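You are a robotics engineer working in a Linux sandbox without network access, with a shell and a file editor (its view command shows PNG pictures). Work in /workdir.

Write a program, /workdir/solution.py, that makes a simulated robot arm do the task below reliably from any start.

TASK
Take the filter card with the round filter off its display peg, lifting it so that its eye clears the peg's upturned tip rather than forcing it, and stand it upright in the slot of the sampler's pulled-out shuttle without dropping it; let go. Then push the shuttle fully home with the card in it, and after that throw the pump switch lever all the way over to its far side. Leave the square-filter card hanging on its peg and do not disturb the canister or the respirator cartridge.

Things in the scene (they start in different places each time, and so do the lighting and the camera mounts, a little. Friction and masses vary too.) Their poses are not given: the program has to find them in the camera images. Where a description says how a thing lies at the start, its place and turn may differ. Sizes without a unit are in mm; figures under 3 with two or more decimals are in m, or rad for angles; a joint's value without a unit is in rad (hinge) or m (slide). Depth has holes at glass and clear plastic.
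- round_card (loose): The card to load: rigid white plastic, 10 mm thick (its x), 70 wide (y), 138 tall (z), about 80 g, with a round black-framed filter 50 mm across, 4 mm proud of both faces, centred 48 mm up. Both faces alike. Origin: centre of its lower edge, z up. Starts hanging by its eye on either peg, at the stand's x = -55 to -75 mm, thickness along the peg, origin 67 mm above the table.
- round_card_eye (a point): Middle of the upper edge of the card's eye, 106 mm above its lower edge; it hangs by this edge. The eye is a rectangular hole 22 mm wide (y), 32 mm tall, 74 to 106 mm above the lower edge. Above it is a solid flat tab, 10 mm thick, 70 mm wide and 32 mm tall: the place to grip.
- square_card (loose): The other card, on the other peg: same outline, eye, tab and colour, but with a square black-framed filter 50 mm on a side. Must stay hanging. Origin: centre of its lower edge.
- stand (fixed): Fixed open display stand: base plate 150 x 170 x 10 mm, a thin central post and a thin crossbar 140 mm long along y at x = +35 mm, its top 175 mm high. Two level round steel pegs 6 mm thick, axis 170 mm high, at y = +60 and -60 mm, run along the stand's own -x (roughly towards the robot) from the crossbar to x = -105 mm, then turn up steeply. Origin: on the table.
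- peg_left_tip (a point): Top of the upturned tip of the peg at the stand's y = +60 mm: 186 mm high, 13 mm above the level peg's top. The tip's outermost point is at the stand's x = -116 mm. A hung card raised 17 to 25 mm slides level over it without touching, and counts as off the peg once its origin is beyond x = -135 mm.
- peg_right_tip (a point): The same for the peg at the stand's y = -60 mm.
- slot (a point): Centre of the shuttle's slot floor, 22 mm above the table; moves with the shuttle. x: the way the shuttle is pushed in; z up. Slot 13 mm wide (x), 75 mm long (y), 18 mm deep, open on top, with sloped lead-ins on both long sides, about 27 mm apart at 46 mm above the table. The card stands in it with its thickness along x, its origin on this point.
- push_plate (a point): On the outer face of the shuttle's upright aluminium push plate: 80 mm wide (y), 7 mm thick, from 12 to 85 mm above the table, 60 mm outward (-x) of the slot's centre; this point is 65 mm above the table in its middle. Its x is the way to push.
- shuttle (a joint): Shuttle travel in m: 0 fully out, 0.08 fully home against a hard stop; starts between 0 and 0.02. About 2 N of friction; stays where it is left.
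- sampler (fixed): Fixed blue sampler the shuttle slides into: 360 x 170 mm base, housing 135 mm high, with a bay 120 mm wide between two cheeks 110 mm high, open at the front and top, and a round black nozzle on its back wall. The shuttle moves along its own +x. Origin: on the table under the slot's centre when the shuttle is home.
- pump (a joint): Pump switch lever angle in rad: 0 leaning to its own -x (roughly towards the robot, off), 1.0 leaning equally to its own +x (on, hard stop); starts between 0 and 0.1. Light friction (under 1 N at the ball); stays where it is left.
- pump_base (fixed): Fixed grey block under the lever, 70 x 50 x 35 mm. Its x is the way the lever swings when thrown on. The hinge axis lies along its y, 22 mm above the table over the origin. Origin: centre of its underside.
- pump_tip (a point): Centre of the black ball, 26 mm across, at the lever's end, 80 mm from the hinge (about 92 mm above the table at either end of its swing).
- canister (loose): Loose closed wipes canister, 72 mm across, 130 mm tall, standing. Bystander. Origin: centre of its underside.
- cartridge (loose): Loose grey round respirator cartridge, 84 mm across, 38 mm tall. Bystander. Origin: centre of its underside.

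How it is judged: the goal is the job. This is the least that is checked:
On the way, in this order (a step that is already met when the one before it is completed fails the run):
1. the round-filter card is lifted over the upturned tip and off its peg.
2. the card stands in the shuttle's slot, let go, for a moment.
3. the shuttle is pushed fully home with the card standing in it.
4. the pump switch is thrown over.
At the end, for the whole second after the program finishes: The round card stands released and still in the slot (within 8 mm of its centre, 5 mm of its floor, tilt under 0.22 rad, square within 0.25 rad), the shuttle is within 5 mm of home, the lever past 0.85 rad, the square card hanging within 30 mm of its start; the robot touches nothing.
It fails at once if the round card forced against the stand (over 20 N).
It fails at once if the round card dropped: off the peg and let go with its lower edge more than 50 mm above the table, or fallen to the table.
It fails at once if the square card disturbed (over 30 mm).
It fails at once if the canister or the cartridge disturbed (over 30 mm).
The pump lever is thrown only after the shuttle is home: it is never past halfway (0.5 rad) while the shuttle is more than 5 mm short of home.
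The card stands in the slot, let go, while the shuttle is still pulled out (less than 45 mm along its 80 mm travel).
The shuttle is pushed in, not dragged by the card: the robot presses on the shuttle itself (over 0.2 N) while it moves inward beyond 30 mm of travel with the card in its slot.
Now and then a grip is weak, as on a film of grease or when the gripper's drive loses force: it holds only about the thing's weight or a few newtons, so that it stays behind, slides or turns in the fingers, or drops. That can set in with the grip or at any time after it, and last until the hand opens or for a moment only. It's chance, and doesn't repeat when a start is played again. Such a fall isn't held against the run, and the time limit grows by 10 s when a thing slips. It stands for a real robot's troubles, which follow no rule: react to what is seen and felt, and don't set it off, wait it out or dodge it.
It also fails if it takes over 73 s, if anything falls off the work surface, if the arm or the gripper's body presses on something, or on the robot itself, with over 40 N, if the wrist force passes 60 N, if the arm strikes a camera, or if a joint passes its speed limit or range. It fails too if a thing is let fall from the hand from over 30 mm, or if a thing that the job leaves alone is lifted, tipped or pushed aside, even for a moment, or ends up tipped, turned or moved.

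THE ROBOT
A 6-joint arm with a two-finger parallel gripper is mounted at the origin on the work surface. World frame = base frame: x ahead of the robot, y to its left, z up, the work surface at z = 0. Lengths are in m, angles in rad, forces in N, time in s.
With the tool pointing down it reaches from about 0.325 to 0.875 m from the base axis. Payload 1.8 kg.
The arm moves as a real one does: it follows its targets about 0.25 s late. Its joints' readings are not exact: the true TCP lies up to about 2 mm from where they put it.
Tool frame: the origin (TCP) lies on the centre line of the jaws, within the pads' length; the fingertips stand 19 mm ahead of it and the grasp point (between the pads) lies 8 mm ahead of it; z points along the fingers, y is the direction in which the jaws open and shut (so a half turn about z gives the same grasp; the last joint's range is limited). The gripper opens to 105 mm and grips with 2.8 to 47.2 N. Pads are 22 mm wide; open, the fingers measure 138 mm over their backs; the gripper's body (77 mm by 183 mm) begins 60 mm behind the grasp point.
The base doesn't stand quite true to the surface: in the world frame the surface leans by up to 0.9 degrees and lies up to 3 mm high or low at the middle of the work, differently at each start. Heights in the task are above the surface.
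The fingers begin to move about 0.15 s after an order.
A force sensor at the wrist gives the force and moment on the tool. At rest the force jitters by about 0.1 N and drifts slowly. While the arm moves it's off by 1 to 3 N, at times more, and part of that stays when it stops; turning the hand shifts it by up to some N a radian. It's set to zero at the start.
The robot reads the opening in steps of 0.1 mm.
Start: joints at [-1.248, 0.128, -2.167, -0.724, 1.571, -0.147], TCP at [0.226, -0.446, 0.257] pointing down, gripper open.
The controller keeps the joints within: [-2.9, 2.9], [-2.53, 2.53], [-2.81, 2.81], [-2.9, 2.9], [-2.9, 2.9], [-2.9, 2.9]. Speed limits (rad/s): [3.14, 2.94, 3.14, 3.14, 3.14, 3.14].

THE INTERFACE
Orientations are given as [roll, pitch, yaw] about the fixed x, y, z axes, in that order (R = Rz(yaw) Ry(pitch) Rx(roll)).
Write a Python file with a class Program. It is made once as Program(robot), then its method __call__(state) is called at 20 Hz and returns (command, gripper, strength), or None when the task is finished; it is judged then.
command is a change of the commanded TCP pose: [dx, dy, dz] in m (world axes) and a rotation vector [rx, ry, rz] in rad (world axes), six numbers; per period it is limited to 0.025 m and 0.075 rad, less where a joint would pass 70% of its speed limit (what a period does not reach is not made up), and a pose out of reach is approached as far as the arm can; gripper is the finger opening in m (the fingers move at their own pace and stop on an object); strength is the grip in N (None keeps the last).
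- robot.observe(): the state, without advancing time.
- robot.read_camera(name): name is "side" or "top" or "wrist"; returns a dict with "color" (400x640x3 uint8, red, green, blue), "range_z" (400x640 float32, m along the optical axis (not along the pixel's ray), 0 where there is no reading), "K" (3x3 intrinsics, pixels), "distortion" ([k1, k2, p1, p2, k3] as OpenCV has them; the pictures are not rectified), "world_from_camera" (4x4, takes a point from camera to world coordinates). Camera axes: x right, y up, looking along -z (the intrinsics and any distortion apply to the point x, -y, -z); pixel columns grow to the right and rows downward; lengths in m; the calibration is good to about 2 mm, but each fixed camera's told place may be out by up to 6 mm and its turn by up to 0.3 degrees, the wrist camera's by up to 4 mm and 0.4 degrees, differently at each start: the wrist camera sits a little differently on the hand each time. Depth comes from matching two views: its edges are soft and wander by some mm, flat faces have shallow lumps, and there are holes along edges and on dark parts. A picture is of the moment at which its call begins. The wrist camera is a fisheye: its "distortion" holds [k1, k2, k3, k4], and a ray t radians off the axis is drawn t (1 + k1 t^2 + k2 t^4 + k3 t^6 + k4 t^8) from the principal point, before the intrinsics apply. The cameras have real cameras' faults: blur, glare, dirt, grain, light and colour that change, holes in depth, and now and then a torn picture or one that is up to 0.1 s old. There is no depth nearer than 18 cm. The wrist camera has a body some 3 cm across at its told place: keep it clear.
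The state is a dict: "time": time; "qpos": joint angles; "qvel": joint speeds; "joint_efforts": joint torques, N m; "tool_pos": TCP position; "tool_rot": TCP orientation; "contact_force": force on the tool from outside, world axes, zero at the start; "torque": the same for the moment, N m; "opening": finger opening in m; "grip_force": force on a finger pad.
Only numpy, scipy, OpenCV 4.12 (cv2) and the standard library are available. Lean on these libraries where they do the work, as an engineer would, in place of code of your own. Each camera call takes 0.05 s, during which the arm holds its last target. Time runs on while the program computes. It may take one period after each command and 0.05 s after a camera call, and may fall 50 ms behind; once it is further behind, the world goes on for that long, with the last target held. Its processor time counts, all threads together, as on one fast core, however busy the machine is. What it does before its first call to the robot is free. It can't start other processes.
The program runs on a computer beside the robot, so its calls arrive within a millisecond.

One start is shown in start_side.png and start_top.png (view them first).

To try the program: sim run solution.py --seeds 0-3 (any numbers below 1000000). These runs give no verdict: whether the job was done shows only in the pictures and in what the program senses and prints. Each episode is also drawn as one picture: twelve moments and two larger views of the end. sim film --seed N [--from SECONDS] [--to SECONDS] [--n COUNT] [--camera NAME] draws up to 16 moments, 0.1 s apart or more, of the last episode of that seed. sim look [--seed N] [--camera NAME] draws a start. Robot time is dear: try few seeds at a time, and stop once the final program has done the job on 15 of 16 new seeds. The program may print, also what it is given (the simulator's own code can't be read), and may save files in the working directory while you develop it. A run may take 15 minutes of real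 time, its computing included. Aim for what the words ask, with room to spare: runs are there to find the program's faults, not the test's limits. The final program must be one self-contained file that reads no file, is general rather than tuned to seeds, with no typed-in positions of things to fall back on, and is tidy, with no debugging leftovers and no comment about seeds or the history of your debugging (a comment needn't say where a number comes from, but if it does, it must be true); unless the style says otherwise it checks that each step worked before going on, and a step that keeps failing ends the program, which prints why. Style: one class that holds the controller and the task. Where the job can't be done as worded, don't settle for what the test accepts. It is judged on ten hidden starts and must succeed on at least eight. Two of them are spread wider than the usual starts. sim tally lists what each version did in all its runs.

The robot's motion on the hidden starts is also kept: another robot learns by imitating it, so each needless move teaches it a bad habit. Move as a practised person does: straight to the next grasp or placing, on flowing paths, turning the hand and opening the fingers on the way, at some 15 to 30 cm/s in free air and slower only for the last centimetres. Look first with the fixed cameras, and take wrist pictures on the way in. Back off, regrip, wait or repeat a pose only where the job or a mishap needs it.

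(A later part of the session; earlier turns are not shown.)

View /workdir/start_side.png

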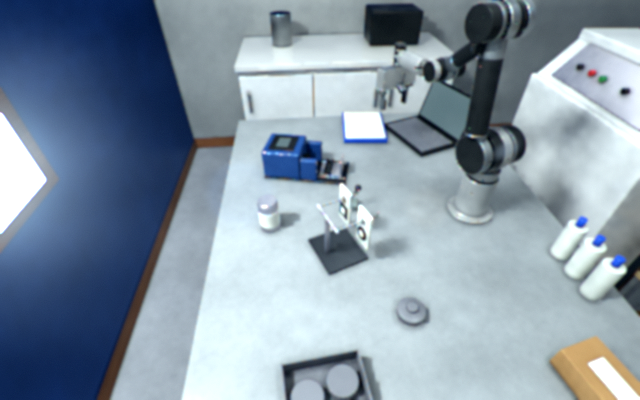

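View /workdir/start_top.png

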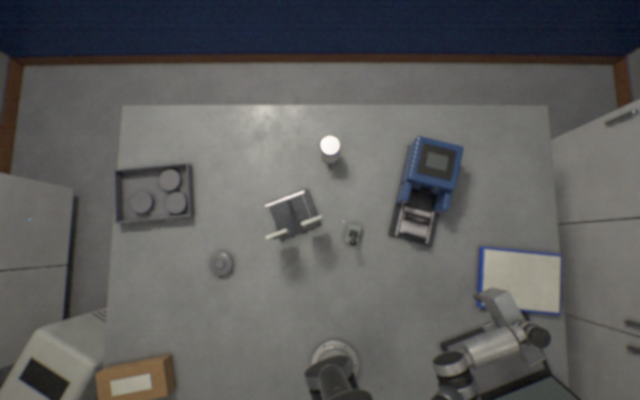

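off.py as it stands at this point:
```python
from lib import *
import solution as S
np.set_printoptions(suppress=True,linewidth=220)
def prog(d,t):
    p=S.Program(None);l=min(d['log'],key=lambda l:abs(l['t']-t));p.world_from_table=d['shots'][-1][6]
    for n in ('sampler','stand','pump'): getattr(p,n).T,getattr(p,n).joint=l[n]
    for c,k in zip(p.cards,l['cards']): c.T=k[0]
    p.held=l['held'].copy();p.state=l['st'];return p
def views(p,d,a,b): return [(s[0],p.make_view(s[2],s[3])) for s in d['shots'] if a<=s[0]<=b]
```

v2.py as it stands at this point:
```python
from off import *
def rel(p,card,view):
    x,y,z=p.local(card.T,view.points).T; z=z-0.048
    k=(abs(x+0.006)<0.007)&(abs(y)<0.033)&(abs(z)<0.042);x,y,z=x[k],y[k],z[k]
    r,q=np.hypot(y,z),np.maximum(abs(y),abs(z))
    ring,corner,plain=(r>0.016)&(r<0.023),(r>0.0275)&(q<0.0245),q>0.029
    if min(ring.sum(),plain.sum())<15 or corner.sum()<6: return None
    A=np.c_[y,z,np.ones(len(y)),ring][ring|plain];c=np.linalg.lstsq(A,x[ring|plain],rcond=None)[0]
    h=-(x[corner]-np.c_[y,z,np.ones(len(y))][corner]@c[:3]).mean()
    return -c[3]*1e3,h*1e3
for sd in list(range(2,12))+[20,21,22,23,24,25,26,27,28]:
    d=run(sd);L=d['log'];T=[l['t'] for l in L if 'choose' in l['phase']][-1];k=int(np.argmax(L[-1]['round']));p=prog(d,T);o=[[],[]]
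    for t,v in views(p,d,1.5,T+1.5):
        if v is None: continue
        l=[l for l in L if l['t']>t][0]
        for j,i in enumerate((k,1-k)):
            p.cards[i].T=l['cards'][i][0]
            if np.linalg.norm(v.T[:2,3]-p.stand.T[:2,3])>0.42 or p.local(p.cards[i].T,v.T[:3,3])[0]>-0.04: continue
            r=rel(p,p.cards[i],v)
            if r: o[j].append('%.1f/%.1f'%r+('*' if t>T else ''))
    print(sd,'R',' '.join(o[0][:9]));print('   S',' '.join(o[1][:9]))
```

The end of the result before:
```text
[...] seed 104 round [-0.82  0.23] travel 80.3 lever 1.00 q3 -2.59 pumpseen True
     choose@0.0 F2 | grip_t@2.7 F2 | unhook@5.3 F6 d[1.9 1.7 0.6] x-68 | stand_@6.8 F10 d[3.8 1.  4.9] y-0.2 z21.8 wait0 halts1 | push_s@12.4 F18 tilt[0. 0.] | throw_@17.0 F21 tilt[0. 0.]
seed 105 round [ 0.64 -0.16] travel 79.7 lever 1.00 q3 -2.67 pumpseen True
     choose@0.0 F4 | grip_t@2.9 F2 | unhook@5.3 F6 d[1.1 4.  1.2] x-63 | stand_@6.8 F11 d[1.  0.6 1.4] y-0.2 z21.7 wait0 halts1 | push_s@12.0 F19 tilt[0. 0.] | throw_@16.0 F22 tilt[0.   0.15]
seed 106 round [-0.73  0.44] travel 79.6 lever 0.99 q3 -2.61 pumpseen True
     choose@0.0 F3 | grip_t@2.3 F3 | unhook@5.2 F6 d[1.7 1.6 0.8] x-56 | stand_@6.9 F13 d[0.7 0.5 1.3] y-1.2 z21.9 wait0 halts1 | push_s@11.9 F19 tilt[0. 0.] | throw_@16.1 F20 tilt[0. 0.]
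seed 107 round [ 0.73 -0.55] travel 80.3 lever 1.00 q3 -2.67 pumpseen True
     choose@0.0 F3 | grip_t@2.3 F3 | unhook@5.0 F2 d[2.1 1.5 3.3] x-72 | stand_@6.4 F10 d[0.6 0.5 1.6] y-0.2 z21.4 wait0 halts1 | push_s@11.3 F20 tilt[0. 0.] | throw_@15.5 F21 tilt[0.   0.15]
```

```bash
cd /workdir; cat > v2.py <<'E'
from off import *
d=run(29)
for l in d['log']:
    if 5.9<l['t']<7.0: print('%.2f'%l['t'],l['phase'][:22],(S.Program.local(l['stand'][0],l['tool'][:3,3])*1e3).round(0),(l['held'][:3,3]*1e3).round(1),l['force'].round(0),round(l['st']['opening']*1e3,1),round(l['st']['grip_force']))
d=run(102);last=''
for l in d['log']:
    if l['t']>17 and l['phase']!=last: print('%.2f'%l['t'],l['phase'],(S.Program.local(l['pump'][0],l['tool'][:3,3])*1e3).round(0),l['pose'].round(2),l['pump'][0][:2,3].round(3),round(l['pump'][1],2));last=l['phase']
d=run(104);print([tuple((l['held'][[0,2],3]*1e3).round(1).tolist()) for l in d['log'] if 'stand_in' in l['phase']][::4])
d=run(101);L=d['log'];T=[l['t'] for l in L if 'choose' in l['phase']][-1];p=prog(d,T);ims=[]
for t,v in views(p,d,1.5,T+0.1):
    l=[l for l in L if l['t']>t][0];p.stand.T=l['stand'][0];o=[]
    for i in (0,1):
        p.cards[i].T=l['cards'][i][0];o+=[p.roundness_in_depth(p.cards[i],v),p.roundness_in_colour(p.cards[i],S.PEG_Y[i],v),p.local(p.stand.T,p.cards[i].T[:3,3])[0]*1e3]
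    print(round(t,2),np.round(o,2),l['round'].round(2));ims.append(v.shot['color'][:200,140:440])
save('a.png',cv2.resize(np.hstack(ims[-4:]),None,fx=1.6,fy=1.6))
E
python3 v2.py
```

View /workdir/pics/a.png

```text
6.00 unhook/move [-86. -61. 221.] [ -0.2   0.3 133.2] [-6. -3. -1.] 10.0 7
6.05 unhook/move [-90. -61. 221.] [ -0.1   0.6 133.3] [-7. -3. -0.] 10.0 7
6.15 unhook/move [-98. -61. 221.] [ -0.1   0.6 133.3] [-6. -3. -1.] 10.0 7
6.20 unhook/move [-102.  -61.  221.] [ -0.7   0.4 144.9] [-6. -3. -0.] 11.9 0
6.30 unhook/move [-109.  -61.  222.] [ -0.7   0.4 144.9] [-6. -3.  0.] 12.8 0
6.35 unhook/move [-114.  -61.  221.] [ -0.7   0.4 144.9] [-6. -3. -0.] 13.0 0
6.45 stand_in_slot/move [-121.  -61.  222.] [ -0.7   0.4 144.9] [-4. -4. -0.] 13.0 1
6.50 stand_in_slot/move [-125.  -61.  222.] [ -0.7   0.4 144.9] [-3. -3. -1.] 13.1 2
6.55 stand_in_slot/move [-128.  -61.  223.] [ -0.7   0.4 144.9] [ 7. -2.  1.] 13.1 5
6.60 stand_in_slot/move [-130.  -61.  225.] [ -0.7   0.4 144.9] [16. -2.  0.] 13.2 8
6.70 stand_in_slot/move [-138.  -62.  227.] [ -0.7   0.4 144.9] [-5. -2.  1.] 8.9 1
6.75 stand_in_slot/press/ha [-142.  -62.  227.] [ -0.7   0.4 144.9] [-7. -3. -0.] 3.2 0
6.80 find_card/halt [-146.  -62.  228.] [ -0.7   0.4 144.9] [-7. -3. -0.] 1.2 0
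6.85 find_card/rise/move [-148.  -62.  230.] [ -0.7   0.4 144.9] [-7. -3. -0.] 0.5 0
6.90 find_card/rise/move [-149.  -62.  232.] [ -0.7   0.4 144.9] [-7. -3.  1.] 0.5 0
6.95 find_card/rise/move [-150.  -62.  232.] [ -0.7   0.4 144.9] [-6. -3. -0.] 0.5 0
17.05 throw_lever/move [114.  -1. 101.] [ 0.51 -0.18  0.15  0.    0.    1.59] [ 0.447 -0.098] 0.05
18.75 throw_lever/push_to_stop/press/move [-90.   1. 186.] [ 0.37 -0.04  0.14  0.1   0.11  0.86] [ 0.445 -0.099] 0.06
19.70 throw_lever/push_to_stop/press/halt [-68.   2. 113.] [ 0.39 -0.05  0.11  0.1   0.11  0.86] [ 0.445 -0.099] 0.06
19.75 throw_lever/move [-64.   2. 113.] [ 0.4  -0.05  0.11  0.1   0.11  0.86] [ 0.445 -0.099] 0.06
20.60 throw_lever/wait [-31.   0. 158.] [ 0.42 -0.08  0.18  0.1   0.11  0.86] [ 0.445 -0.099] 0.06
21.00 throw_lever/move [-34.  -4. 176.] [ 0.42 -0.08  0.18  0.1   0.11  0.86] [ 0.446 -0.098] 0.57
21.75 throw_lever/push_to_stop/press/move [-53.   0. 178.] [ 0.4  -0.06  0.13  0.    0.    0.86] [ 0.446 -0.098] 0.57
23.35 throw_lever/push_to_stop/press/halt [ -3.  -0. 103.] [ 0.44 -0.1   0.1   0.    0.    0.86] [ 0.446 -0.098] 0.57
23.40 throw_lever/move [ -2.  -0. 103.] [ 0.44 -0.1   0.1   0.    0.    0.86] [ 0.446 -0.098] 1.0
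24.15 throw_lever/wait [-28.  -3. 153.] [ 0.42 -0.07  0.17  0.    0.    0.86] [ 0.446 -0.098] 1.0
24.55  [-37.  -1. 169.] [ 0.42 -0.07  0.17  0.    0.    0.86] [ 0.446 -0.099] 1.0
[(-1.9, 133.2), (-2.1, 133.6), (-1.8, 133.6), (-1.5, 133.7), (-1.2, 133.8), (-1.1, 133.9), (-4.7, 137.4), (-4.0, 138.1), (-4.6, 137.6), (-4.6, 137.6), (-4.9, 137.4), (-4.7, 137.5), (-4.9, 137.5), (-4.8, 137.5), (-4.8, 137.5), (-4.8, 137.5), (-4.8, 137.5), (-4.8, 137.5), (-4.8, 137.5), (-4.8, 137.5), (-4.5, 137.5), (-4.5, 137.5), (-4.5, 137.5), (-4.5, 137.5)]
1.67 [  0.     0.17 -65.     0.    -0.11 -65.  ] [0. 0.]
1.87 [  0.     0.19 -65.     0.    -0.08 -65.  ] [0. 0.]
2.07 [ -0.     0.19 -65.    -0.14  -0.09 -65.  ] [0. 0.]
2.27 [ -0.06   0.18 -65.    -0.07  -0.12 -65.  ] [0. 0.]
2.47 [  0.11   0.22 -59.97   0.     0.   -61.78] [0.33 0.  ]
2.67 [  0.     0.21 -58.55   0.     0.02 -61.55] [0.53 0.03]
2.87 [  0.     0.18 -58.11   0.2    0.03 -60.27] [0.72 0.26]
3.07 [  0.14   0.06 -62.12   0.2   -0.03 -61.98] [0.91 0.42]
3.27 [  0.19   0.09 -61.38   0.1   -0.16 -62.28] [1.2  0.36]
```

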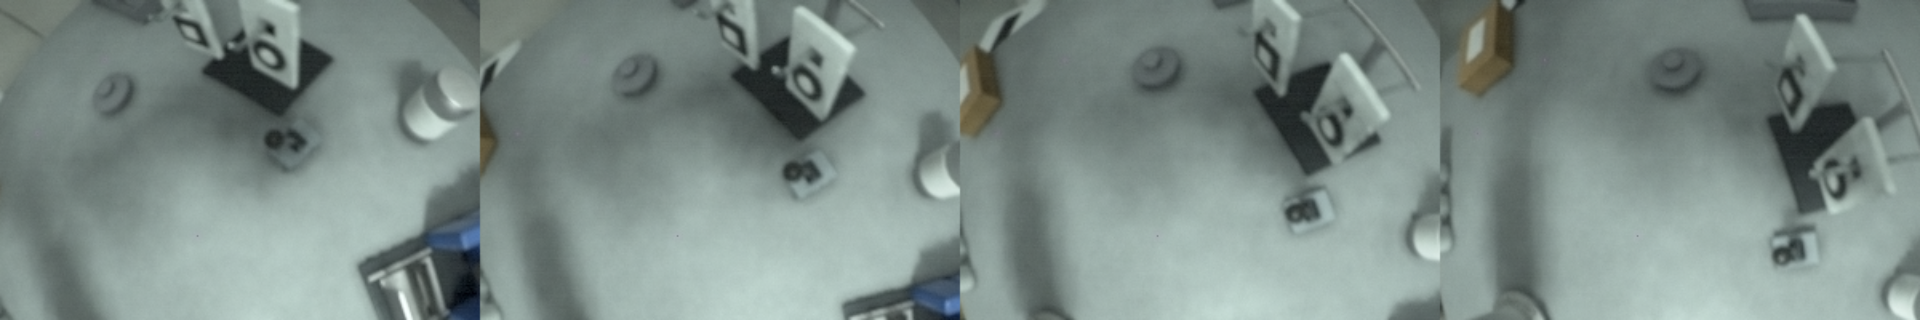

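```bash
cd /workdir && cat -n solution.py | sed -n 1,520p
```

```bash
cd /workdir && cat -n solution.py | sed -n 520,1100p
```

```text
     1	"""Load the round-filter card into the sampler, push the shuttle home and switch the pump on.
     2	
     3	All planning is done in the table frame (z = 0 on the work surface). A hand pose is the 6-vector
     4	[x, y, z, tilt_x, tilt_y, yaw]: the hand points down, is turned by yaw and then tilted about a level axis.
     5	Things are unions of rounded boxes, found in the fixed cameras' depth and refined in the wrist camera's.
     6	"""
     7	from collections import deque
     8	from itertools import product
     9	from types import SimpleNamespace
    10	
    11	import cv2
    12	import numpy as np
    13	from scipy.optimize import least_squares
    14	from scipy.spatial import cKDTree
    15	from scipy.spatial.transform import Rotation
    16	
    17	MM = 0.001
    18	PERIOD = 0.05
    19	
    20	# Shapes in mm, one rounded box to a row: x from, to, y from, to, z from, to, edge radius.
    21	CARD = [(-5, 5, -35, 35, 0, 74, 0), (-5, 5, -35, 35, 106, 138, 0), (-5, 5, -35, -11, 74, 106, 0),
    22	        (-5, 5, 11, 35, 74, 106, 0), (-9, 9, -22, 22, 26, 70, 0)]
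    23	STAND = [(27, 43, -8, 8, 0, 175, 8), (30, 40, -70, 70, 165, 175, 5)] + [
    24	    row for y in (-60, 60) for row in ((-108, 35, y - 3, y + 3, 167, 173, 3),
    25	                                       (-112, -106, y - 3, y + 3, 173, 179, 3),
    26	                                       (-116, -110, y - 3, y + 3, 180, 186, 3))]
    27	STAND_BASE = [(-78, 78, -85, 85, 0, 10, 0)]
    28	HUNG_CARDS = [(-75, -55, y - 35, y + 35, 67, 205, 0) for y in (-60, 60)]
    29	SAMPLER = [(40, 205, -85, 85, 0, 135, 10), (-30, 45, 60, 85, 0, 110, 6), (-30, 45, -85, -60, 0, 110, 6),
    30	           (18, 40, -16, 16, 54, 87, 4)]
    31	SAMPLER_BASE = [(-155, 205, -85, 85, 0, 10, 0), (-155, 40, -61, 61, 0, 22, 0)]
    32	SHUTTLE = [(-60, -53, -40, 40, 12, 85, 0), (-16.5, -6.5, -46, 46, 22, 43, 0), (6.5, 16.5, -46, 46, 22, 43, 0),
    33	           (-7, 7, -46, -37.5, 22, 40, 0), (-7, 7, 37.5, 46, 22, 40, 0)]
    34	PUMP_BLOCK = [(-35, 35, -25, 25, 0, 25, 0), (-12, 12, -17, 17, 11, 35, 10)]
    35	BALL = [(-11, 11, -11, 11, 80, 105, 11)]
    36	CANISTER = [(-36, 36, -36, 36, -30, 130, 30)]
    37	# In the tool frame: the gripper's body, the wrist behind it and the wrist camera.
    38	HAND = [(-39, 39, -92, 92, -130, -52, 0), (-50, 50, -50, 50, -260, -120, 30), (58, 94, -7, 29, -152, -116, 0)]
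    39	PLATE_BOX, BALL_BOX = len(SAMPLER), len(PUMP_BLOCK)  # rows in the sampler's and the pump's whole shapes
    40	
    41	PEG_Y, PEG_UPTURN = (-60 * MM, 60 * MM), -108 * MM  # the upturn's x at the height of the fingertips
    42	HANGING_HEIGHT, CARRY_HEIGHT = 67 * MM, 145 * MM  # of the card's lower edge
    43	CARD_THICKNESS, CARD_HALF_WIDTH, FILTER_HEIGHT, FILTER_RADIUS = 10 * MM, 35 * MM, 48 * MM, 25 * MM
    44	SLOT_FLOOR, TRAVEL, PLATE_OFFSET, PLATE_TOP = 22 * MM, 80 * MM, 60 * MM, 85 * MM
    45	LEVER_LENGTH, HINGE_HEIGHT, BALL_RADIUS = 80 * MM, 22 * MM, 13 * MM
    46	
    47	SHOULDER_HEIGHT, SIDE_OFFSET = 0.277, 0.0731
    48	UPPER_ARM, FOREARM, WRIST_LINK, HAND_LENGTH = 0.3937, 0.3212, 0.2038, 0.1972
    49	JOINT_LIMITS = np.array([2.9, 2.53, 2.81, 2.9, 2.9, 2.9])
    50	FINGERTIP, GRASP_POINT = 19 * MM, 8 * MM  # ahead of the TCP
    51	FINGER_THICKNESS = 16.5 * MM
    52	WIDE_OPEN, ACROSS_OPEN, NARROW_OPEN = 0.104, 0.09, 0.032
    53	PEG_GRIP, CARRY_GRIP, FIRM_GRIP, PUSH_GRIP = 7.0, 20.0, 45.0, 8.0  # N
    54	
    55	FAST, MEDIUM, SLOW, CREEP = 0.26, 0.14, 0.07, 0.02  # m/s
    56	ACCELERATION = 0.8  # m/s^2
    57	TURN_RADIUS = 0.2  # m of path that a radian of turning counts for
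    58	MAX_STEP, MAX_TURN, MAX_JOINT_STEP = 0.022, 0.068, 0.095  # per command; the controller drops what is too much
    59	DOWN = (0, 0, -1)
    60	
    61	GRID = 5 * MM
    62	AREA = np.array([[0.2, -0.7], [1.0, 0.7]])  # corners of the part of the table that is searched
    63	AREA_CELLS = np.round((AREA[1] - AREA[0]) / GRID).astype(int) + 1
    64	
    65	
    66	class Program:
    67	    def __init__(self, robot):
    68	        self.robot = robot
    69	        self.state = None
    70	        self.forces = deque(maxlen=5)
    71	
    72	        self.rng = np.random.default_rng(0)
    73	        self.rays = {}
    74	        self.world_from_table = np.eye(4)
    75	        self.camera_from_tool = None
    76	        self.fixed_views, self.overview, self.views = [], [], deque(maxlen=4)
    77	
    78	        self.sampler = self.thing(self.sampler_shape, (0.027, 0.127), joint=0.01)
    79	        self.pump = self.thing(self.pump_shape, (0.008, 0.12), joint=0.05)
    80	        self.stand = self.thing(lambda _: self.boxes(STAND), (0.02, 0.19))
    81	        self.canister = self.thing(lambda _: self.boxes(CANISTER), (0.02, 0.14))
    82	        self.cards = [self.card_at(np.eye(4)) for _ in PEG_Y]
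    83	        self.roundness = np.zeros(2)
    84	        self.pump_seen = False
    85	        self.card = self.other_card = self.peg_y = None
    86	        self.held = np.eye(4)  # the card's pose in the tool frame
    87	        self.held_by_tab, self.placing_turn, self.card_seated = True, 0.0, False
    88	
    89	        self.pose, self.command_time = None, np.inf
    90	        self.speed, self.heading = 0.0, np.zeros(6)
    91	        self.opening, self.strength = NARROW_OPEN, CARRY_GRIP
    92	        self.task = self.run()
    93	
    94	    def __call__(self, state):
    95	        self.state = state
    96	        self.forces.append(state["contact_force"])
    97	        try:
    98	            return next(self.task, None)
    99	        except RuntimeError as error:
   100	            print(f"Stopped at {state['time']:.1f} s: {error}")
   101	            return None
   102	
   103	    # ------------------------------------------------------------------ geometry
   104	
   105	    @staticmethod
   106	    def frame(position=(0, 0, 0), rotvec=(0, 0, 0)):
   107	        T = np.eye(4)
   108	        T[:3, :3], T[:3, 3] = cv2.Rodrigues(np.array(rotvec, float))[0], position
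   109	        return T
   110	
   111	    @staticmethod
   112	    def apply(T, points):
   113	        return np.asarray(points) @ T[:3, :3].T + T[:3, 3]
   114	
   115	    @staticmethod
   116	    def local(T, points):
   117	        return (np.asarray(points) - T[:3, 3]) @ T[:3, :3]
   118	
   119	    @staticmethod
   120	    def yaw_of(T):
   121	        return np.arctan2(T[1, 0], T[0, 0])
   122	
   123	    def hand_frame(self, pose):
   124	        return self.frame(pose[:3], (pose[3], pose[4], 0)) @ self.frame(rotvec=(0, 0, pose[5])) @ np.diag([1, -1, -1, 1])
   125	
   126	    def hand_pose(self, T):
   127	        """Inverse of hand_frame, with the yaw that lies nearest to the arm's own heading."""
   128	        up = -T[:3, 2]
   129	        tilt = np.array([-up[1], up[0], 0]) / np.sinc(np.arccos(min(up[2], 1)) / np.pi)
   130	        yaw = self.yaw_of(self.frame(rotvec=-tilt) @ T)
   131	        yaw -= 2 * np.pi * np.round((yaw - np.arctan2(T[1, 3], T[0, 3])) / (2 * np.pi))
   132	        return np.r_[T[:3, 3], tilt[:2], yaw]
   133	
   134	    def pose_at_stand(self, position):
   135	        """The hand pointing down at a position in the stand's frame, its jaws opening along the pegs."""
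   136	        return np.r_[self.apply(self.stand.T, position), 0, 0, self.yaw_of(self.stand.T) + np.pi / 2]
   137	
   138	    def slot_frame(self):
   139	        return self.sampler.T @ self.frame((self.sampler.joint - TRAVEL, 0, SLOT_FLOOR))
   140	
   141	    def hanging_frame(self, x, y):
   142	        return self.stand.T @ self.frame((x, y, HANGING_HEIGHT))
   143	
   144	    @staticmethod
   145	    def boxes(rows, shift=(0, 0, 0)):
   146	        """Rows of centre, half size without the rounding, and radius, in m."""
   147	        rows = np.array(rows, float) * MM
   148	        low, high, radius = rows[:, 0:6:2], rows[:, 1:6:2], rows[:, 6:]
   149	        return np.hstack([(low + high) / 2 + shift, np.maximum((high - low) / 2 - radius, 0), radius])
   150	
   151	    @staticmethod
   152	    def lever_point(angle, length=LEVER_LENGTH):
   153	        return np.array([length * np.sin(angle - 0.5), 0, HINGE_HEIGHT + length * np.cos(angle - 0.5)])
   154	
   155	    def pump_shape(self, angle):
   156	        rod = [np.r_[self.lever_point(angle, length * MM), 0, 0, 0, 5 * MM] for length in (22, 34, 46, 58)]
   157	        return np.vstack([self.boxes(PUMP_BLOCK), np.r_[self.lever_point(angle), 0, 0, 0, BALL_RADIUS], *rod])
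   158	
   159	    def sampler_shape(self, travel):
   160	        return np.vstack([self.boxes(SAMPLER), self.boxes(SHUTTLE, (travel - TRAVEL, 0, 0))])
   161	
   162	    @staticmethod
   163	    def thing(shape, heights, T=None, joint=0.0):
   164	        """shape(joint) gives its boxes; only depth points between the two heights are fitted to them."""
   165	        return SimpleNamespace(shape=shape, heights=heights, joint=joint, T=np.eye(4) if T is None else T)
   166	
   167	    def card_at(self, T, lowest=0.05):
   168	        return self.thing(lambda _: self.boxes(CARD), (lowest, 0.4), T)
   169	
   170	    @staticmethod
   171	    def distance(boxes, points):
   172	        """Distance of each point from the solid."""
   173	        outside = np.maximum(np.abs(points[:, None] - boxes[:, :3]) - boxes[:, 3:6], 0)
   174	        return (np.linalg.norm(outside, axis=2) - boxes[:, 6]).min(axis=1)
   175	
   176	    @staticmethod
   177	    def face_distance(boxes, points, eyes):
   178	        """Distance of each point from the nearest face that is turned to the camera that saw it."""
   179	        centre, half = boxes[:, :3].T[:, :, None], boxes[:, 3:6].T[:, :, None]
   180	        point, eye = points.T[:, None] - centre, eyes.T[:, None] - centre
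   181	        outside = np.maximum(np.abs(point) - half, 0) ** 2
   182	        square = outside.sum(axis=0) - outside + (point - np.copysign(half, eye)) ** 2
   183	        square[np.abs(eye) <= half] = 1.0
   184	        return np.abs(np.sqrt(np.abs(square.min(axis=0))) - boxes[:, 6:]).min(axis=0)
   185	
   186	    def arm_posture(self, hand):
   187	        """Joint angles for a tool frame (elbow up), and the places of the fourth and the fifth joint."""
   188	        hand = self.world_from_table @ hand
   189	        wrist = self.apply(hand, (0, 0, -HAND_LENGTH))
   190	        base = np.arctan2(wrist[1], wrist[0]) - np.arcsin(min(SIDE_OFFSET / np.hypot(*wrist[:2]), 1))
   191	        plane = self.frame((0, 0, SHOULDER_HEIGHT), (0, 0, base))
   192	        x, y, z = (plane[:3, :3].T @ hand[:3, :3]).T
   193	        pitch = np.arctan2(-z[2], z[0])
   194	        link = np.array([np.sin(pitch), 0, np.cos(pitch)])
   195	        fourth = self.local(plane, wrist) - WRIST_LINK * link
   196	        bend = np.arccos(np.clip((fourth[0] ** 2 + fourth[2] ** 2 - UPPER_ARM ** 2 - FOREARM ** 2)
   197	                                 / (2 * UPPER_ARM * FOREARM), -1, 1))
   198	        shoulder = np.arctan2(fourth[0], fourth[2]) - np.arctan2(FOREARM * np.sin(bend), UPPER_ARM + FOREARM * np.cos(bend))
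   199	        angles = [base, shoulder, -bend, pitch - shoulder - bend, np.arccos(-z[1]), np.arctan2(-link @ y, link @ x)]
   200	        return np.array(angles), self.apply(plane, fourth), wrist
   201	
   202	    def reachable(self, pose):
   203	        angles, fourth, _ = self.arm_posture(self.hand_frame(pose))
   204	        return (np.abs(angles) < JOINT_LIMITS - 0.07).all() and angles[2] < -0.3 and fourth[2] > 0.1
   205	
   206	    def clearance(self, pose, opening, obstacles):
   207	        """The smallest gap, up to 40 mm, between the hand or the wrist link and any of the points."""
   208	        hand, inner = self.hand_frame(pose), opening / 2 / MM
   209	        fingers = [(-11, 11, inner, inner + 17, -52, 19, 0), (-11, 11, -inner - 17, -inner, -52, 19, 0)]
   210	        near = self.local(hand, obstacles)
   211	        near = near[(np.abs(near[:, :2]) < 0.14).all(axis=1) & (near[:, 2] < 0.06)]
   212	        link = np.linspace(*self.arm_posture(hand)[1:], 6)
   213	        tall = obstacles[obstacles[:, 2] > link[:, 2].min() - 0.09]
   214	        return min(self.distance(self.boxes(HAND + fingers), near).min(initial=0.04),
   215	                   np.linalg.norm(tall[:, None] - link, axis=2).min(initial=1) - 0.05)
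   216	
   217	    # ------------------------------------------------------------------ pictures and fitting
   218	
   219	    def depth_points(self, name, shot):
   220	        """Depth points in the camera's frame, and which of them lie clear of any edge."""
   221	        if name not in self.rays:
   222	            pixels = np.mgrid[:400, :640][::-1].reshape(2, -1).T[:, None].astype(np.float32, order="C")
   223	            undistort = cv2.fisheye.undistortPoints if name == "wrist" else cv2.undistortPoints
   224	            flat = undistort(pixels, shot["K"], np.array(shot["distortion"], float))[:, 0]
   225	            self.rays[name] = np.c_[flat[:, 0], -flat[:, 1], -np.ones(len(flat), np.float32)]
   226	        depth = shot["range_z"]
   227	        kernel = np.ones((3, 3), np.uint8)
   228	        jump = cv2.dilate(depth, kernel) - cv2.erode(np.where(depth > 0, depth, np.float32(9)), kernel)
   229	        index = np.flatnonzero(depth > 0)
   230	        depth = depth.ravel()[index]
   231	        return self.rays[name][index] * depth[:, None], jump.ravel()[index] < 0.02 + 0.03 * depth
   232	
   233	    @staticmethod
   234	    def in_area(points):
   235	        x, y = points[:, 0], points[:, 1]
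   236	        return (x > AREA[0, 0]) & (x < AREA[1, 0]) & (y > AREA[0, 1]) & (y < AREA[1, 1])
   237	
   238	    @staticmethod
   239	    def cells_of(points):
   240	        return tuple(np.round((points[:, :2] - AREA[0]) / GRID).astype(int).T)
   241	
   242	    def without(self, points, thing, low, high):
   243	        """The points outside a rectangle (mm) in a thing's frame."""
   244	        flat = self.local(thing.T, points)[:, :2] / MM
   245	        return points[~((flat > low) & (flat < high)).all(axis=1)]
   246	
   247	    def table_plane(self, points):
   248	        """Coefficients of z = a x + b y + c for the work surface, or None if too little of it is seen."""
   249	        points = points[self.in_area(points) & (np.abs(points[:, 2]) < 0.025)]
   250	        if len(points) < 100:
   251	            return None
   252	        terms, z = np.c_[points[:, :2], np.ones(len(points))], points[:, 2]
   253	        plane = np.array([0, 0, np.median(z)])
   254	        for tolerance in (8, 6, 4, 4, 3):
   255	            near = np.abs(terms @ plane - z) < tolerance * MM
   256	            plane = np.linalg.lstsq(terms[near], z[near], rcond=None)[0]
   257	        return plane
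   258	
   259	    def make_view(self, name, shot):
   260	        """What stands on the table in one picture. The camera's told pose is levelled on the table itself."""
   261	        points, clear = self.depth_points(name, shot)
< truncated lines 262-301 >
...	        per_view = len(points) * len(near) / len(chosen) / len(views)
   302	        points, eyes = points[near[:count]], eyes[near[:count]]
   303	        freedom = np.array(freedom, float)
   304	        free = np.flatnonzero(freedom)
   305	
   306	        def change(x):
   307	            step = np.zeros(7)
   308	            step[free] = x * freedom[free]
   309	            return self.frame(step[:3], step[3:6]), thing.joint + step[6]
   310	
   311	        def misfit(x):
   312	            T, joint = change(x)
   313	            boxes = thing.shape(joint) if freedom[6] else shape
   314	            error = self.face_distance(boxes, self.local(T, points), self.local(T, eyes)) / noise
   315	            return np.r_[np.sqrt(np.log1p(error ** 2)), x]
   316	
   317	        result = least_squares(misfit, np.zeros(len(free)), max_nfev=8, ftol=0.002)
   318	        T, thing.joint = change(result.x)
   319	        thing.T = thing.T @ T
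   320	        return per_view * np.mean(result.fun[:len(points)] < 1.2)
   321	
   322	    def search(self, points, heights, rows, yaws):
   323	        """The pose, and its score, at which the boxes' outline from above best matches a band of heights."""
   324	        seen = np.zeros(AREA_CELLS, np.float32)
   325	        seen[self.cells_of(points[points[:, 2] > heights[0]])] = 1
   326	        seen[self.cells_of(points[points[:, 2] > heights[1]])] = -1
   327	        shape = self.boxes(rows)
   328	        shape = shape[shape[:, 2] + shape[:, 5] + shape[:, 6] > heights[0]] * (1, 1, 0, 1, 1, 0, 1)
   329	        size = int((np.hypot(*(np.abs(shape[:, :2]) + shape[:, 3:5]).T) + shape[:, 6]).max() / GRID) + 7
   330	        cells = np.mgrid[-size:size + 1, -size:size + 1, :1].reshape(3, -1).T * GRID
   331	        gap = self.distance(shape, cells).reshape(2 * size + 1, -1)
   332	        inside, around = gap < 4 * MM, (gap > 12 * MM) & (gap < 30 * MM)
   333	        template = (inside / inside.sum() - around / around.sum()).astype(np.float32)
   334	        matches = []
   335	        for yaw in yaws:
   336	            turned = cv2.warpAffine(template, cv2.getRotationMatrix2D((size, size), np.degrees(yaw), 1), template.shape)
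   337	            _, score, _, (column, row) = cv2.minMaxLoc(cv2.filter2D(seen, -1, turned, borderType=cv2.BORDER_CONSTANT))
   338	            matches.append((score, row, column, yaw))
   339	        score, row, column, yaw = max(matches)
   340	        return self.frame(np.r_[AREA[0] + np.array([row, column]) * GRID, 0], (0, 0, yaw)), score
   341	
   342	    def read_joint(self, thing, views, values, row):
   343	        """Set a thing's joint to the value that puts one of its boxes where something of just that height is seen."""
   344	        points = self.local(thing.T, np.vstack([np.empty((0, 3))] + [view.points for view in views]))
   345	        points = points[(np.abs(points - (0, 0, 0.1)) < (0.15, 0.04, 0.05)).all(axis=1)]
   346	        points = points[::len(points) // 3000 + 1]
   347	        counts = []
   348	        for value in values:
   349	            box = thing.shape(value)[[row]]
   350	            gap = self.distance(box, points)
   351	            overhead = (self.distance(box, points - (0, 0, 0.04)) < 2 * MM) & (gap > 0.012)
   352	            counts.append(np.sum(np.abs(gap) < 2 * MM) - 2 * np.sum(overhead))
   353	        if max(counts) >= 15:
   354	            thing.joint = values[np.argmax(counts)]
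   355	
   356	    # ------------------------------------------------------------------ finding and tracking the things
   357	
   358	    def survey(self):
   359	        """Find the table and the things on it with the fixed cameras. Returns whether that worked."""
   360	        shots = {name: self.robot.read_camera(name) for name in ("top", "side")}
   361	        planes = [self.table_plane(self.apply(shot["world_from_camera"], self.depth_points(name, shot)[0][::41]))
   362	                  for name, shot in shots.items()]
   363	        if any(plane is None for plane in planes):
   364	            return False
   365	        plane, middle = np.mean(planes, axis=0), np.r_[AREA.mean(axis=0), 0]
   366	        # The cameras' own heights are less certain than the table's, so only half of the reading is believed.
   367	        height = np.clip(0.5 * plane @ (middle + (0, 0, 1)), -3 * MM, 3 * MM)
   368	        self.world_from_table = self.frame(middle + (0, 0, height), (plane[1], -plane[0], 0)) @ self.frame(-middle)
   369	        views = self.fixed_views = [self.make_view(name, shot) for name, shot in shots.items()]
   370	        points = np.vstack([view.points for view in views])
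   371	        yaws, freedom = np.arange(-1.2, 1.21, 0.12), (0.01, 0.01, 0, 0, 0, 0.1, 0)
   372	
   373	        self.sampler.T, sampler_score = self.search(points, (0.095, 0.16), SAMPLER, yaws)
   374	        self.fit(self.sampler, views, freedom, gate=15 * MM, noise=4 * MM)
   375	        points = self.without(points, self.sampler, (-170, -100), (220, 100))
   376	
   377	        loaded_stand = self.thing(lambda _: self.boxes(STAND + HUNG_CARDS), (0.1, 0.22))
   378	        loaded_stand.T, stand_score = self.search(points, (0.15, 0.225), STAND + HUNG_CARDS, yaws)
   379	        self.fit(loaded_stand, views, freedom, gate=15 * MM, noise=4 * MM)
   380	        self.stand.T = loaded_stand.T
   381	        for card, y in zip(self.cards, PEG_Y):
   382	            card.T = self.hanging_frame(-0.065, y)
   383	        points = self.without(points, self.stand, (-125, -105), (80, 105))
   384	
   385	        self.canister.T, _ = self.search(points, (0.112, 0.16), CANISTER, [0])
   386	        self.find_pump(views)
   387	        return sampler_score > 0.4 and stand_score > 0.15
   388	
   389	    def find_pump(self, views):
   390	        """Find the lever's ball among what is left, then the block beside it. Returns whether that worked."""
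   391	        points = np.vstack([view.points for view in views])
   392	        points = self.without(points, self.sampler, (-165, -95), (220, 95))
   393	        points = self.without(points, self.stand, (-90, -100), (80, 100))
   394	        points = self.without(points, self.canister, (-45, -45), (45, 45))
   395	        ball, score = self.search(points, (0.08, 0.118), BALL, [0])
   396	        offset = self.local(ball, points)
   397	        block = offset[(np.hypot(offset[:, 0], offset[:, 1]) < 0.08) & (np.abs(offset[:, 2] - 0.03) < 0.01)]
   398	        if score < 0.25 or len(block) < 10:
   399	            return False
   400	        x, y, _ = np.median(block, axis=0)
   401	        self.pump.joint = 0.05
   402	        self.pump.T = ball @ self.frame(rotvec=(0, 0, np.arctan2(y, x))) @ self.frame(self.lever_point(0.05) * (-1, 0, 0))
   403	        self.fit(self.pump, views, (0.01, 0.01, 0, 0, 0, 0.3, 0), gate=15 * MM, noise=3 * MM)
   404	        return True
   405	
   406	    def track_sampler(self, views):
   407	        self.fit(self.sampler, views, (0.005, 0.005, 0, 0, 0, 0.03, 0.01), gate=12 * MM, count=500)
   408	
   409	    def track_pump(self, views):
   410	        self.pump_seen |= self.fit(self.pump, views, (0.005, 0.005, 0, 0, 0, 0.1, 0.05), count=300) > 150
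   411	
   412	    def track_stand(self, cards):
   413	        """Refine the stand, and then the given cards on its pegs."""
   414	        before = self.stand.T
   415	        self.fit(self.stand, self.views, (0.005, 0.005, 0, 0, 0, 0.03, 0), count=200)
   416	        for card in self.cards:
   417	            card.T = self.stand.T @ np.linalg.inv(before) @ card.T
   418	        for card in cards:
   419	            self.fit(card, self.views, (0.01, 0.002, 0, 0, 0, 0.05, 0), gate=15 * MM, count=300)
   420	
   421	    def roundness_in_depth(self, card, view):
   422	        """Evidence for a round filter: only a square one stands proud of the card at the corners too."""
   423	        x, y, z = (self.local(card.T, view.points) - (0, 0, FILTER_HEIGHT)).T / MM
   424	        radius, extent = np.hypot(y, z), np.maximum(np.abs(y), np.abs(z))
   425	        face = (np.abs(x + 6) < 7) & (np.abs(y) < 33) & (np.abs(z) < 42)
   426	        ring, plain = face & (radius > 16) & (radius < 23), face & (extent > 29)
   427	        corners = face & (radius > 27.5) & (extent < 24.5)
   428	        if self.local(card.T, view.T[:3, 3])[0] > -0.04 or min(ring.sum(), plain.sum()) < 15 or corners.sum() < 6:
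   429	            return 0.0
   430	        used = ring | plain | corners
   431	        terms = np.c_[ring, corners, y, z, np.ones(len(y))][used]
   432	        at_ring, at_corners = np.linalg.lstsq(terms, -x[used], rcond=None)[0][:2]
   433	        return 0.5 * np.clip(0.43 - at_corners / at_ring, -0.4, 0.4) if 2.5 < at_ring < 6 else 0.0
   434	
   435	    def roundness_in_colour(self, card, peg_y, view):
   436	        """Evidence for a round filter: how much better a black ring matches it than a black square frame does."""
   437	        cell, face = 1.25 * MM, -8 * MM
   438	        down, across = np.mgrid[-24:25, -24:25] * cell
   439	        grid = np.c_[np.full(down.size, face), across.ravel(), FILTER_HEIGHT - down.ravel()]
   440	        rays = self.local(view.T, self.apply(card.T, grid)) * (1, -1, -1)
   441	        pixels = cv2.fisheye.projectPoints(rays[None], np.zeros(3), np.zeros(3), view.shot["K"],
   442	                                           np.array(view.shot["distortion"], float))[0].reshape(49, 49, 2)
   443	        pixels_per_cell = np.c_[pixels[24, 25] - pixels[24, 24], pixels[25, 24] - pixels[24, 24]]
   444	        eye = self.local(card.T, view.T[:3, 3])
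   445	        in_picture = rays[:, 2].min() > 0.05 and (pixels > 0).all() and (pixels < (639, 255)).all()
   446	        if not in_picture or eye[0] > -0.07 or np.linalg.norm(pixels_per_cell, -2) < 0.17:
   447	            return 0.0
   448	        grey = cv2.cvtColor(view.shot["color"], cv2.COLOR_RGB2GRAY).astype(np.float32)
   449	        patch = cv2.remap(grey, pixels.astype(np.float32), None, cv2.INTER_LINEAR)
   450	
   451	        # The peg sticks out in front of the filter: leave out the strip that it hides.
   452	        peg = [(-0.06, peg_y, 0.17), (-0.105, peg_y, 0.17), (-0.114, peg_y, 0.186)]
   453	        peg = self.local(card.T, self.apply(self.stand.T, peg))
   454	        hidden = eye + (peg - eye) * (face - eye[0]) / (peg[:, :1] - eye[0])
   455	        mask = np.ones(patch.shape, np.uint8)
   456	        cv2.polylines(mask, [np.int32(np.c_[hidden[:, 1], FILTER_HEIGHT - hidden[:, 2]] / cell + 24.5)], False, 0, 9)
   457	
   458	        offsets = np.mgrid[-10:11, -10:11][::-1].reshape(2, -1)
   459	        blur = np.exp(-0.5 * ((pixels_per_cell @ offsets / 1.1) ** 2).sum(axis=0)).reshape(21, 21)
   460	        down, across = np.mgrid[-32:33, -32:33] * cell / MM
   461	        scores = []
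   462	        for radius in (np.hypot(down, across), np.maximum(np.abs(down), np.abs(across))):
   463	            ideal = cv2.filter2D(np.clip(np.abs(radius - 20) - 5, 0, 1).astype(np.float32), -1, blur / blur.sum())
   464	            match = cv2.matchTemplate(ideal, patch, cv2.TM_CCOEFF_NORMED, mask=mask)
   465	            scores.append(np.nan_to_num(match, posinf=0).max())
   466	        return scores[0] - scores[1] if max(scores) > 0.65 else 0.0
   467	
   468	    def track_held_card(self, view):
   469	        """Update the card's pose in the hand. Returns whether the card was seen."""
   470	        hand = view.told @ self.camera_from_tool
   471	        self.card.T = hand @ self.held
   472	        seen = self.track_card_edge_on(view) if self.held_by_tab else self.track_card_face_on(view, hand)
   473	        self.held = np.linalg.inv(hand) @ self.card.T
   474	        return seen
   475	
   476	    def track_card_edge_on(self, view):
   477	        """Held by its tab, the card shows the camera one long edge and the rim of its filter."""
   478	        points = view.all_points[view.all_points[:, 2] > 0.05]
   479	        points = points[(np.abs(self.local(self.card.T, points) - (0, 0, 0.035)) < (0.013, 0.065, 0.07)).all(axis=1)]
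   480	        points = points[self.distance(self.boxes(STAND), self.local(self.stand.T, points)) > 4 * MM]
   481	        if len(points) < 30:
   482	            return False
   483	        x, y, z = self.local(self.card.T, self.rng.permutation(points)[:160]).T
   484	        side = np.sign(self.local(self.card.T, view.T[:3, 3])[1])
   485	        pads, likely = 0.125, np.array([0.003, 0.005, 0.03])
   486	
   487	        def gaps(shift, slide, turn):
   488	            across = np.cos(turn) * (y - shift) + np.sin(turn) * (z - slide - pads)
   489	            along = np.cos(turn) * (z - slide - pads) - np.sin(turn) * (y - shift) + pads
   490	            edge = np.hypot(side * across - CARD_HALF_WIDTH, np.minimum(along, 0))
   491	            above = along - FILTER_HEIGHT
   492	            return edge, np.hypot(np.hypot(across, above) - FILTER_RADIUS, np.minimum(above, 0))
   493	
   494	        def misfit(change):
   495	            return np.r_[np.sqrt(np.log1p((np.minimum(*gaps(*change)) / (0.8 * MM)) ** 2)), change / likely]
   496	
   497	        grid = np.mgrid[-9:10:3, -27:19:3, -8:9].reshape(3, -1) * np.array([[MM], [MM], [0.03]])
   498	        cost = np.minimum(np.minimum(*gaps(*grid[:, :, None])) / (3 * MM), 1).sum(axis=1)
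   499	        start = grid[:, np.argmin(cost + np.linalg.norm(grid.T / likely, axis=1))]
   500	        shift, slide, turn = least_squares(misfit, start, x_scale=(MM, MM, 0.01), max_nfev=12).x
   501	        on_edge, on_rim = (gap < 1.5 * MM for gap in gaps(shift, slide, turn))
   502	        edge_seen, rim_seen = on_edge.sum() >= 20, on_rim.sum() >= (10 if on_edge.sum() >= 20 else 22)
   503	        if not (rim_seen or (edge_seen and abs(slide) < 3 * MM)):
   504	            return False
   505	        sideways = np.median(x[on_edge]) if edge_seen else 0
   506	        moved = self.frame((sideways, shift, slide + pads), (turn, 0, 0)) @ self.frame((0, 0, -pads))
   507	        self.card.T = self.card.T @ moved
   508	        return True
   509	
   510	    def track_card_face_on(self, view, hand):
   511	        """Held by its two long edges, the card shows a face and may have swung about the jaws' axis."""
   512	        pads = hand @ self.frame((0, 0, GRASP_POINT))
   513	        starts = [pads @ self.frame(rotvec=(0, swing, 0)) @ np.linalg.inv(pads) @ self.card.T
   514	                  for swing in (0, -0.15, 0.15, -0.3, 0.3, -0.5, 0.5, -0.7, 0.7)]
   515	        points = view.points[(view.points[:, 2] > 0.05) & (np.linalg.norm(view.points - pads[:3, 3], axis=1) < 0.15)]
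   516	        shape = self.boxes(CARD)
   517	        card = self.card_at(max(starts, key=lambda T: np.sum(self.distance(shape, self.local(T, points)) < 4 * MM)))
   518	        if self.fit(card, [view], (0.005, 0.002, 0.002, 0.005, 0.1, 0.005, 0), noise=MM) < 80:
   519	            return False
   520	        self.card.T = card.T
```

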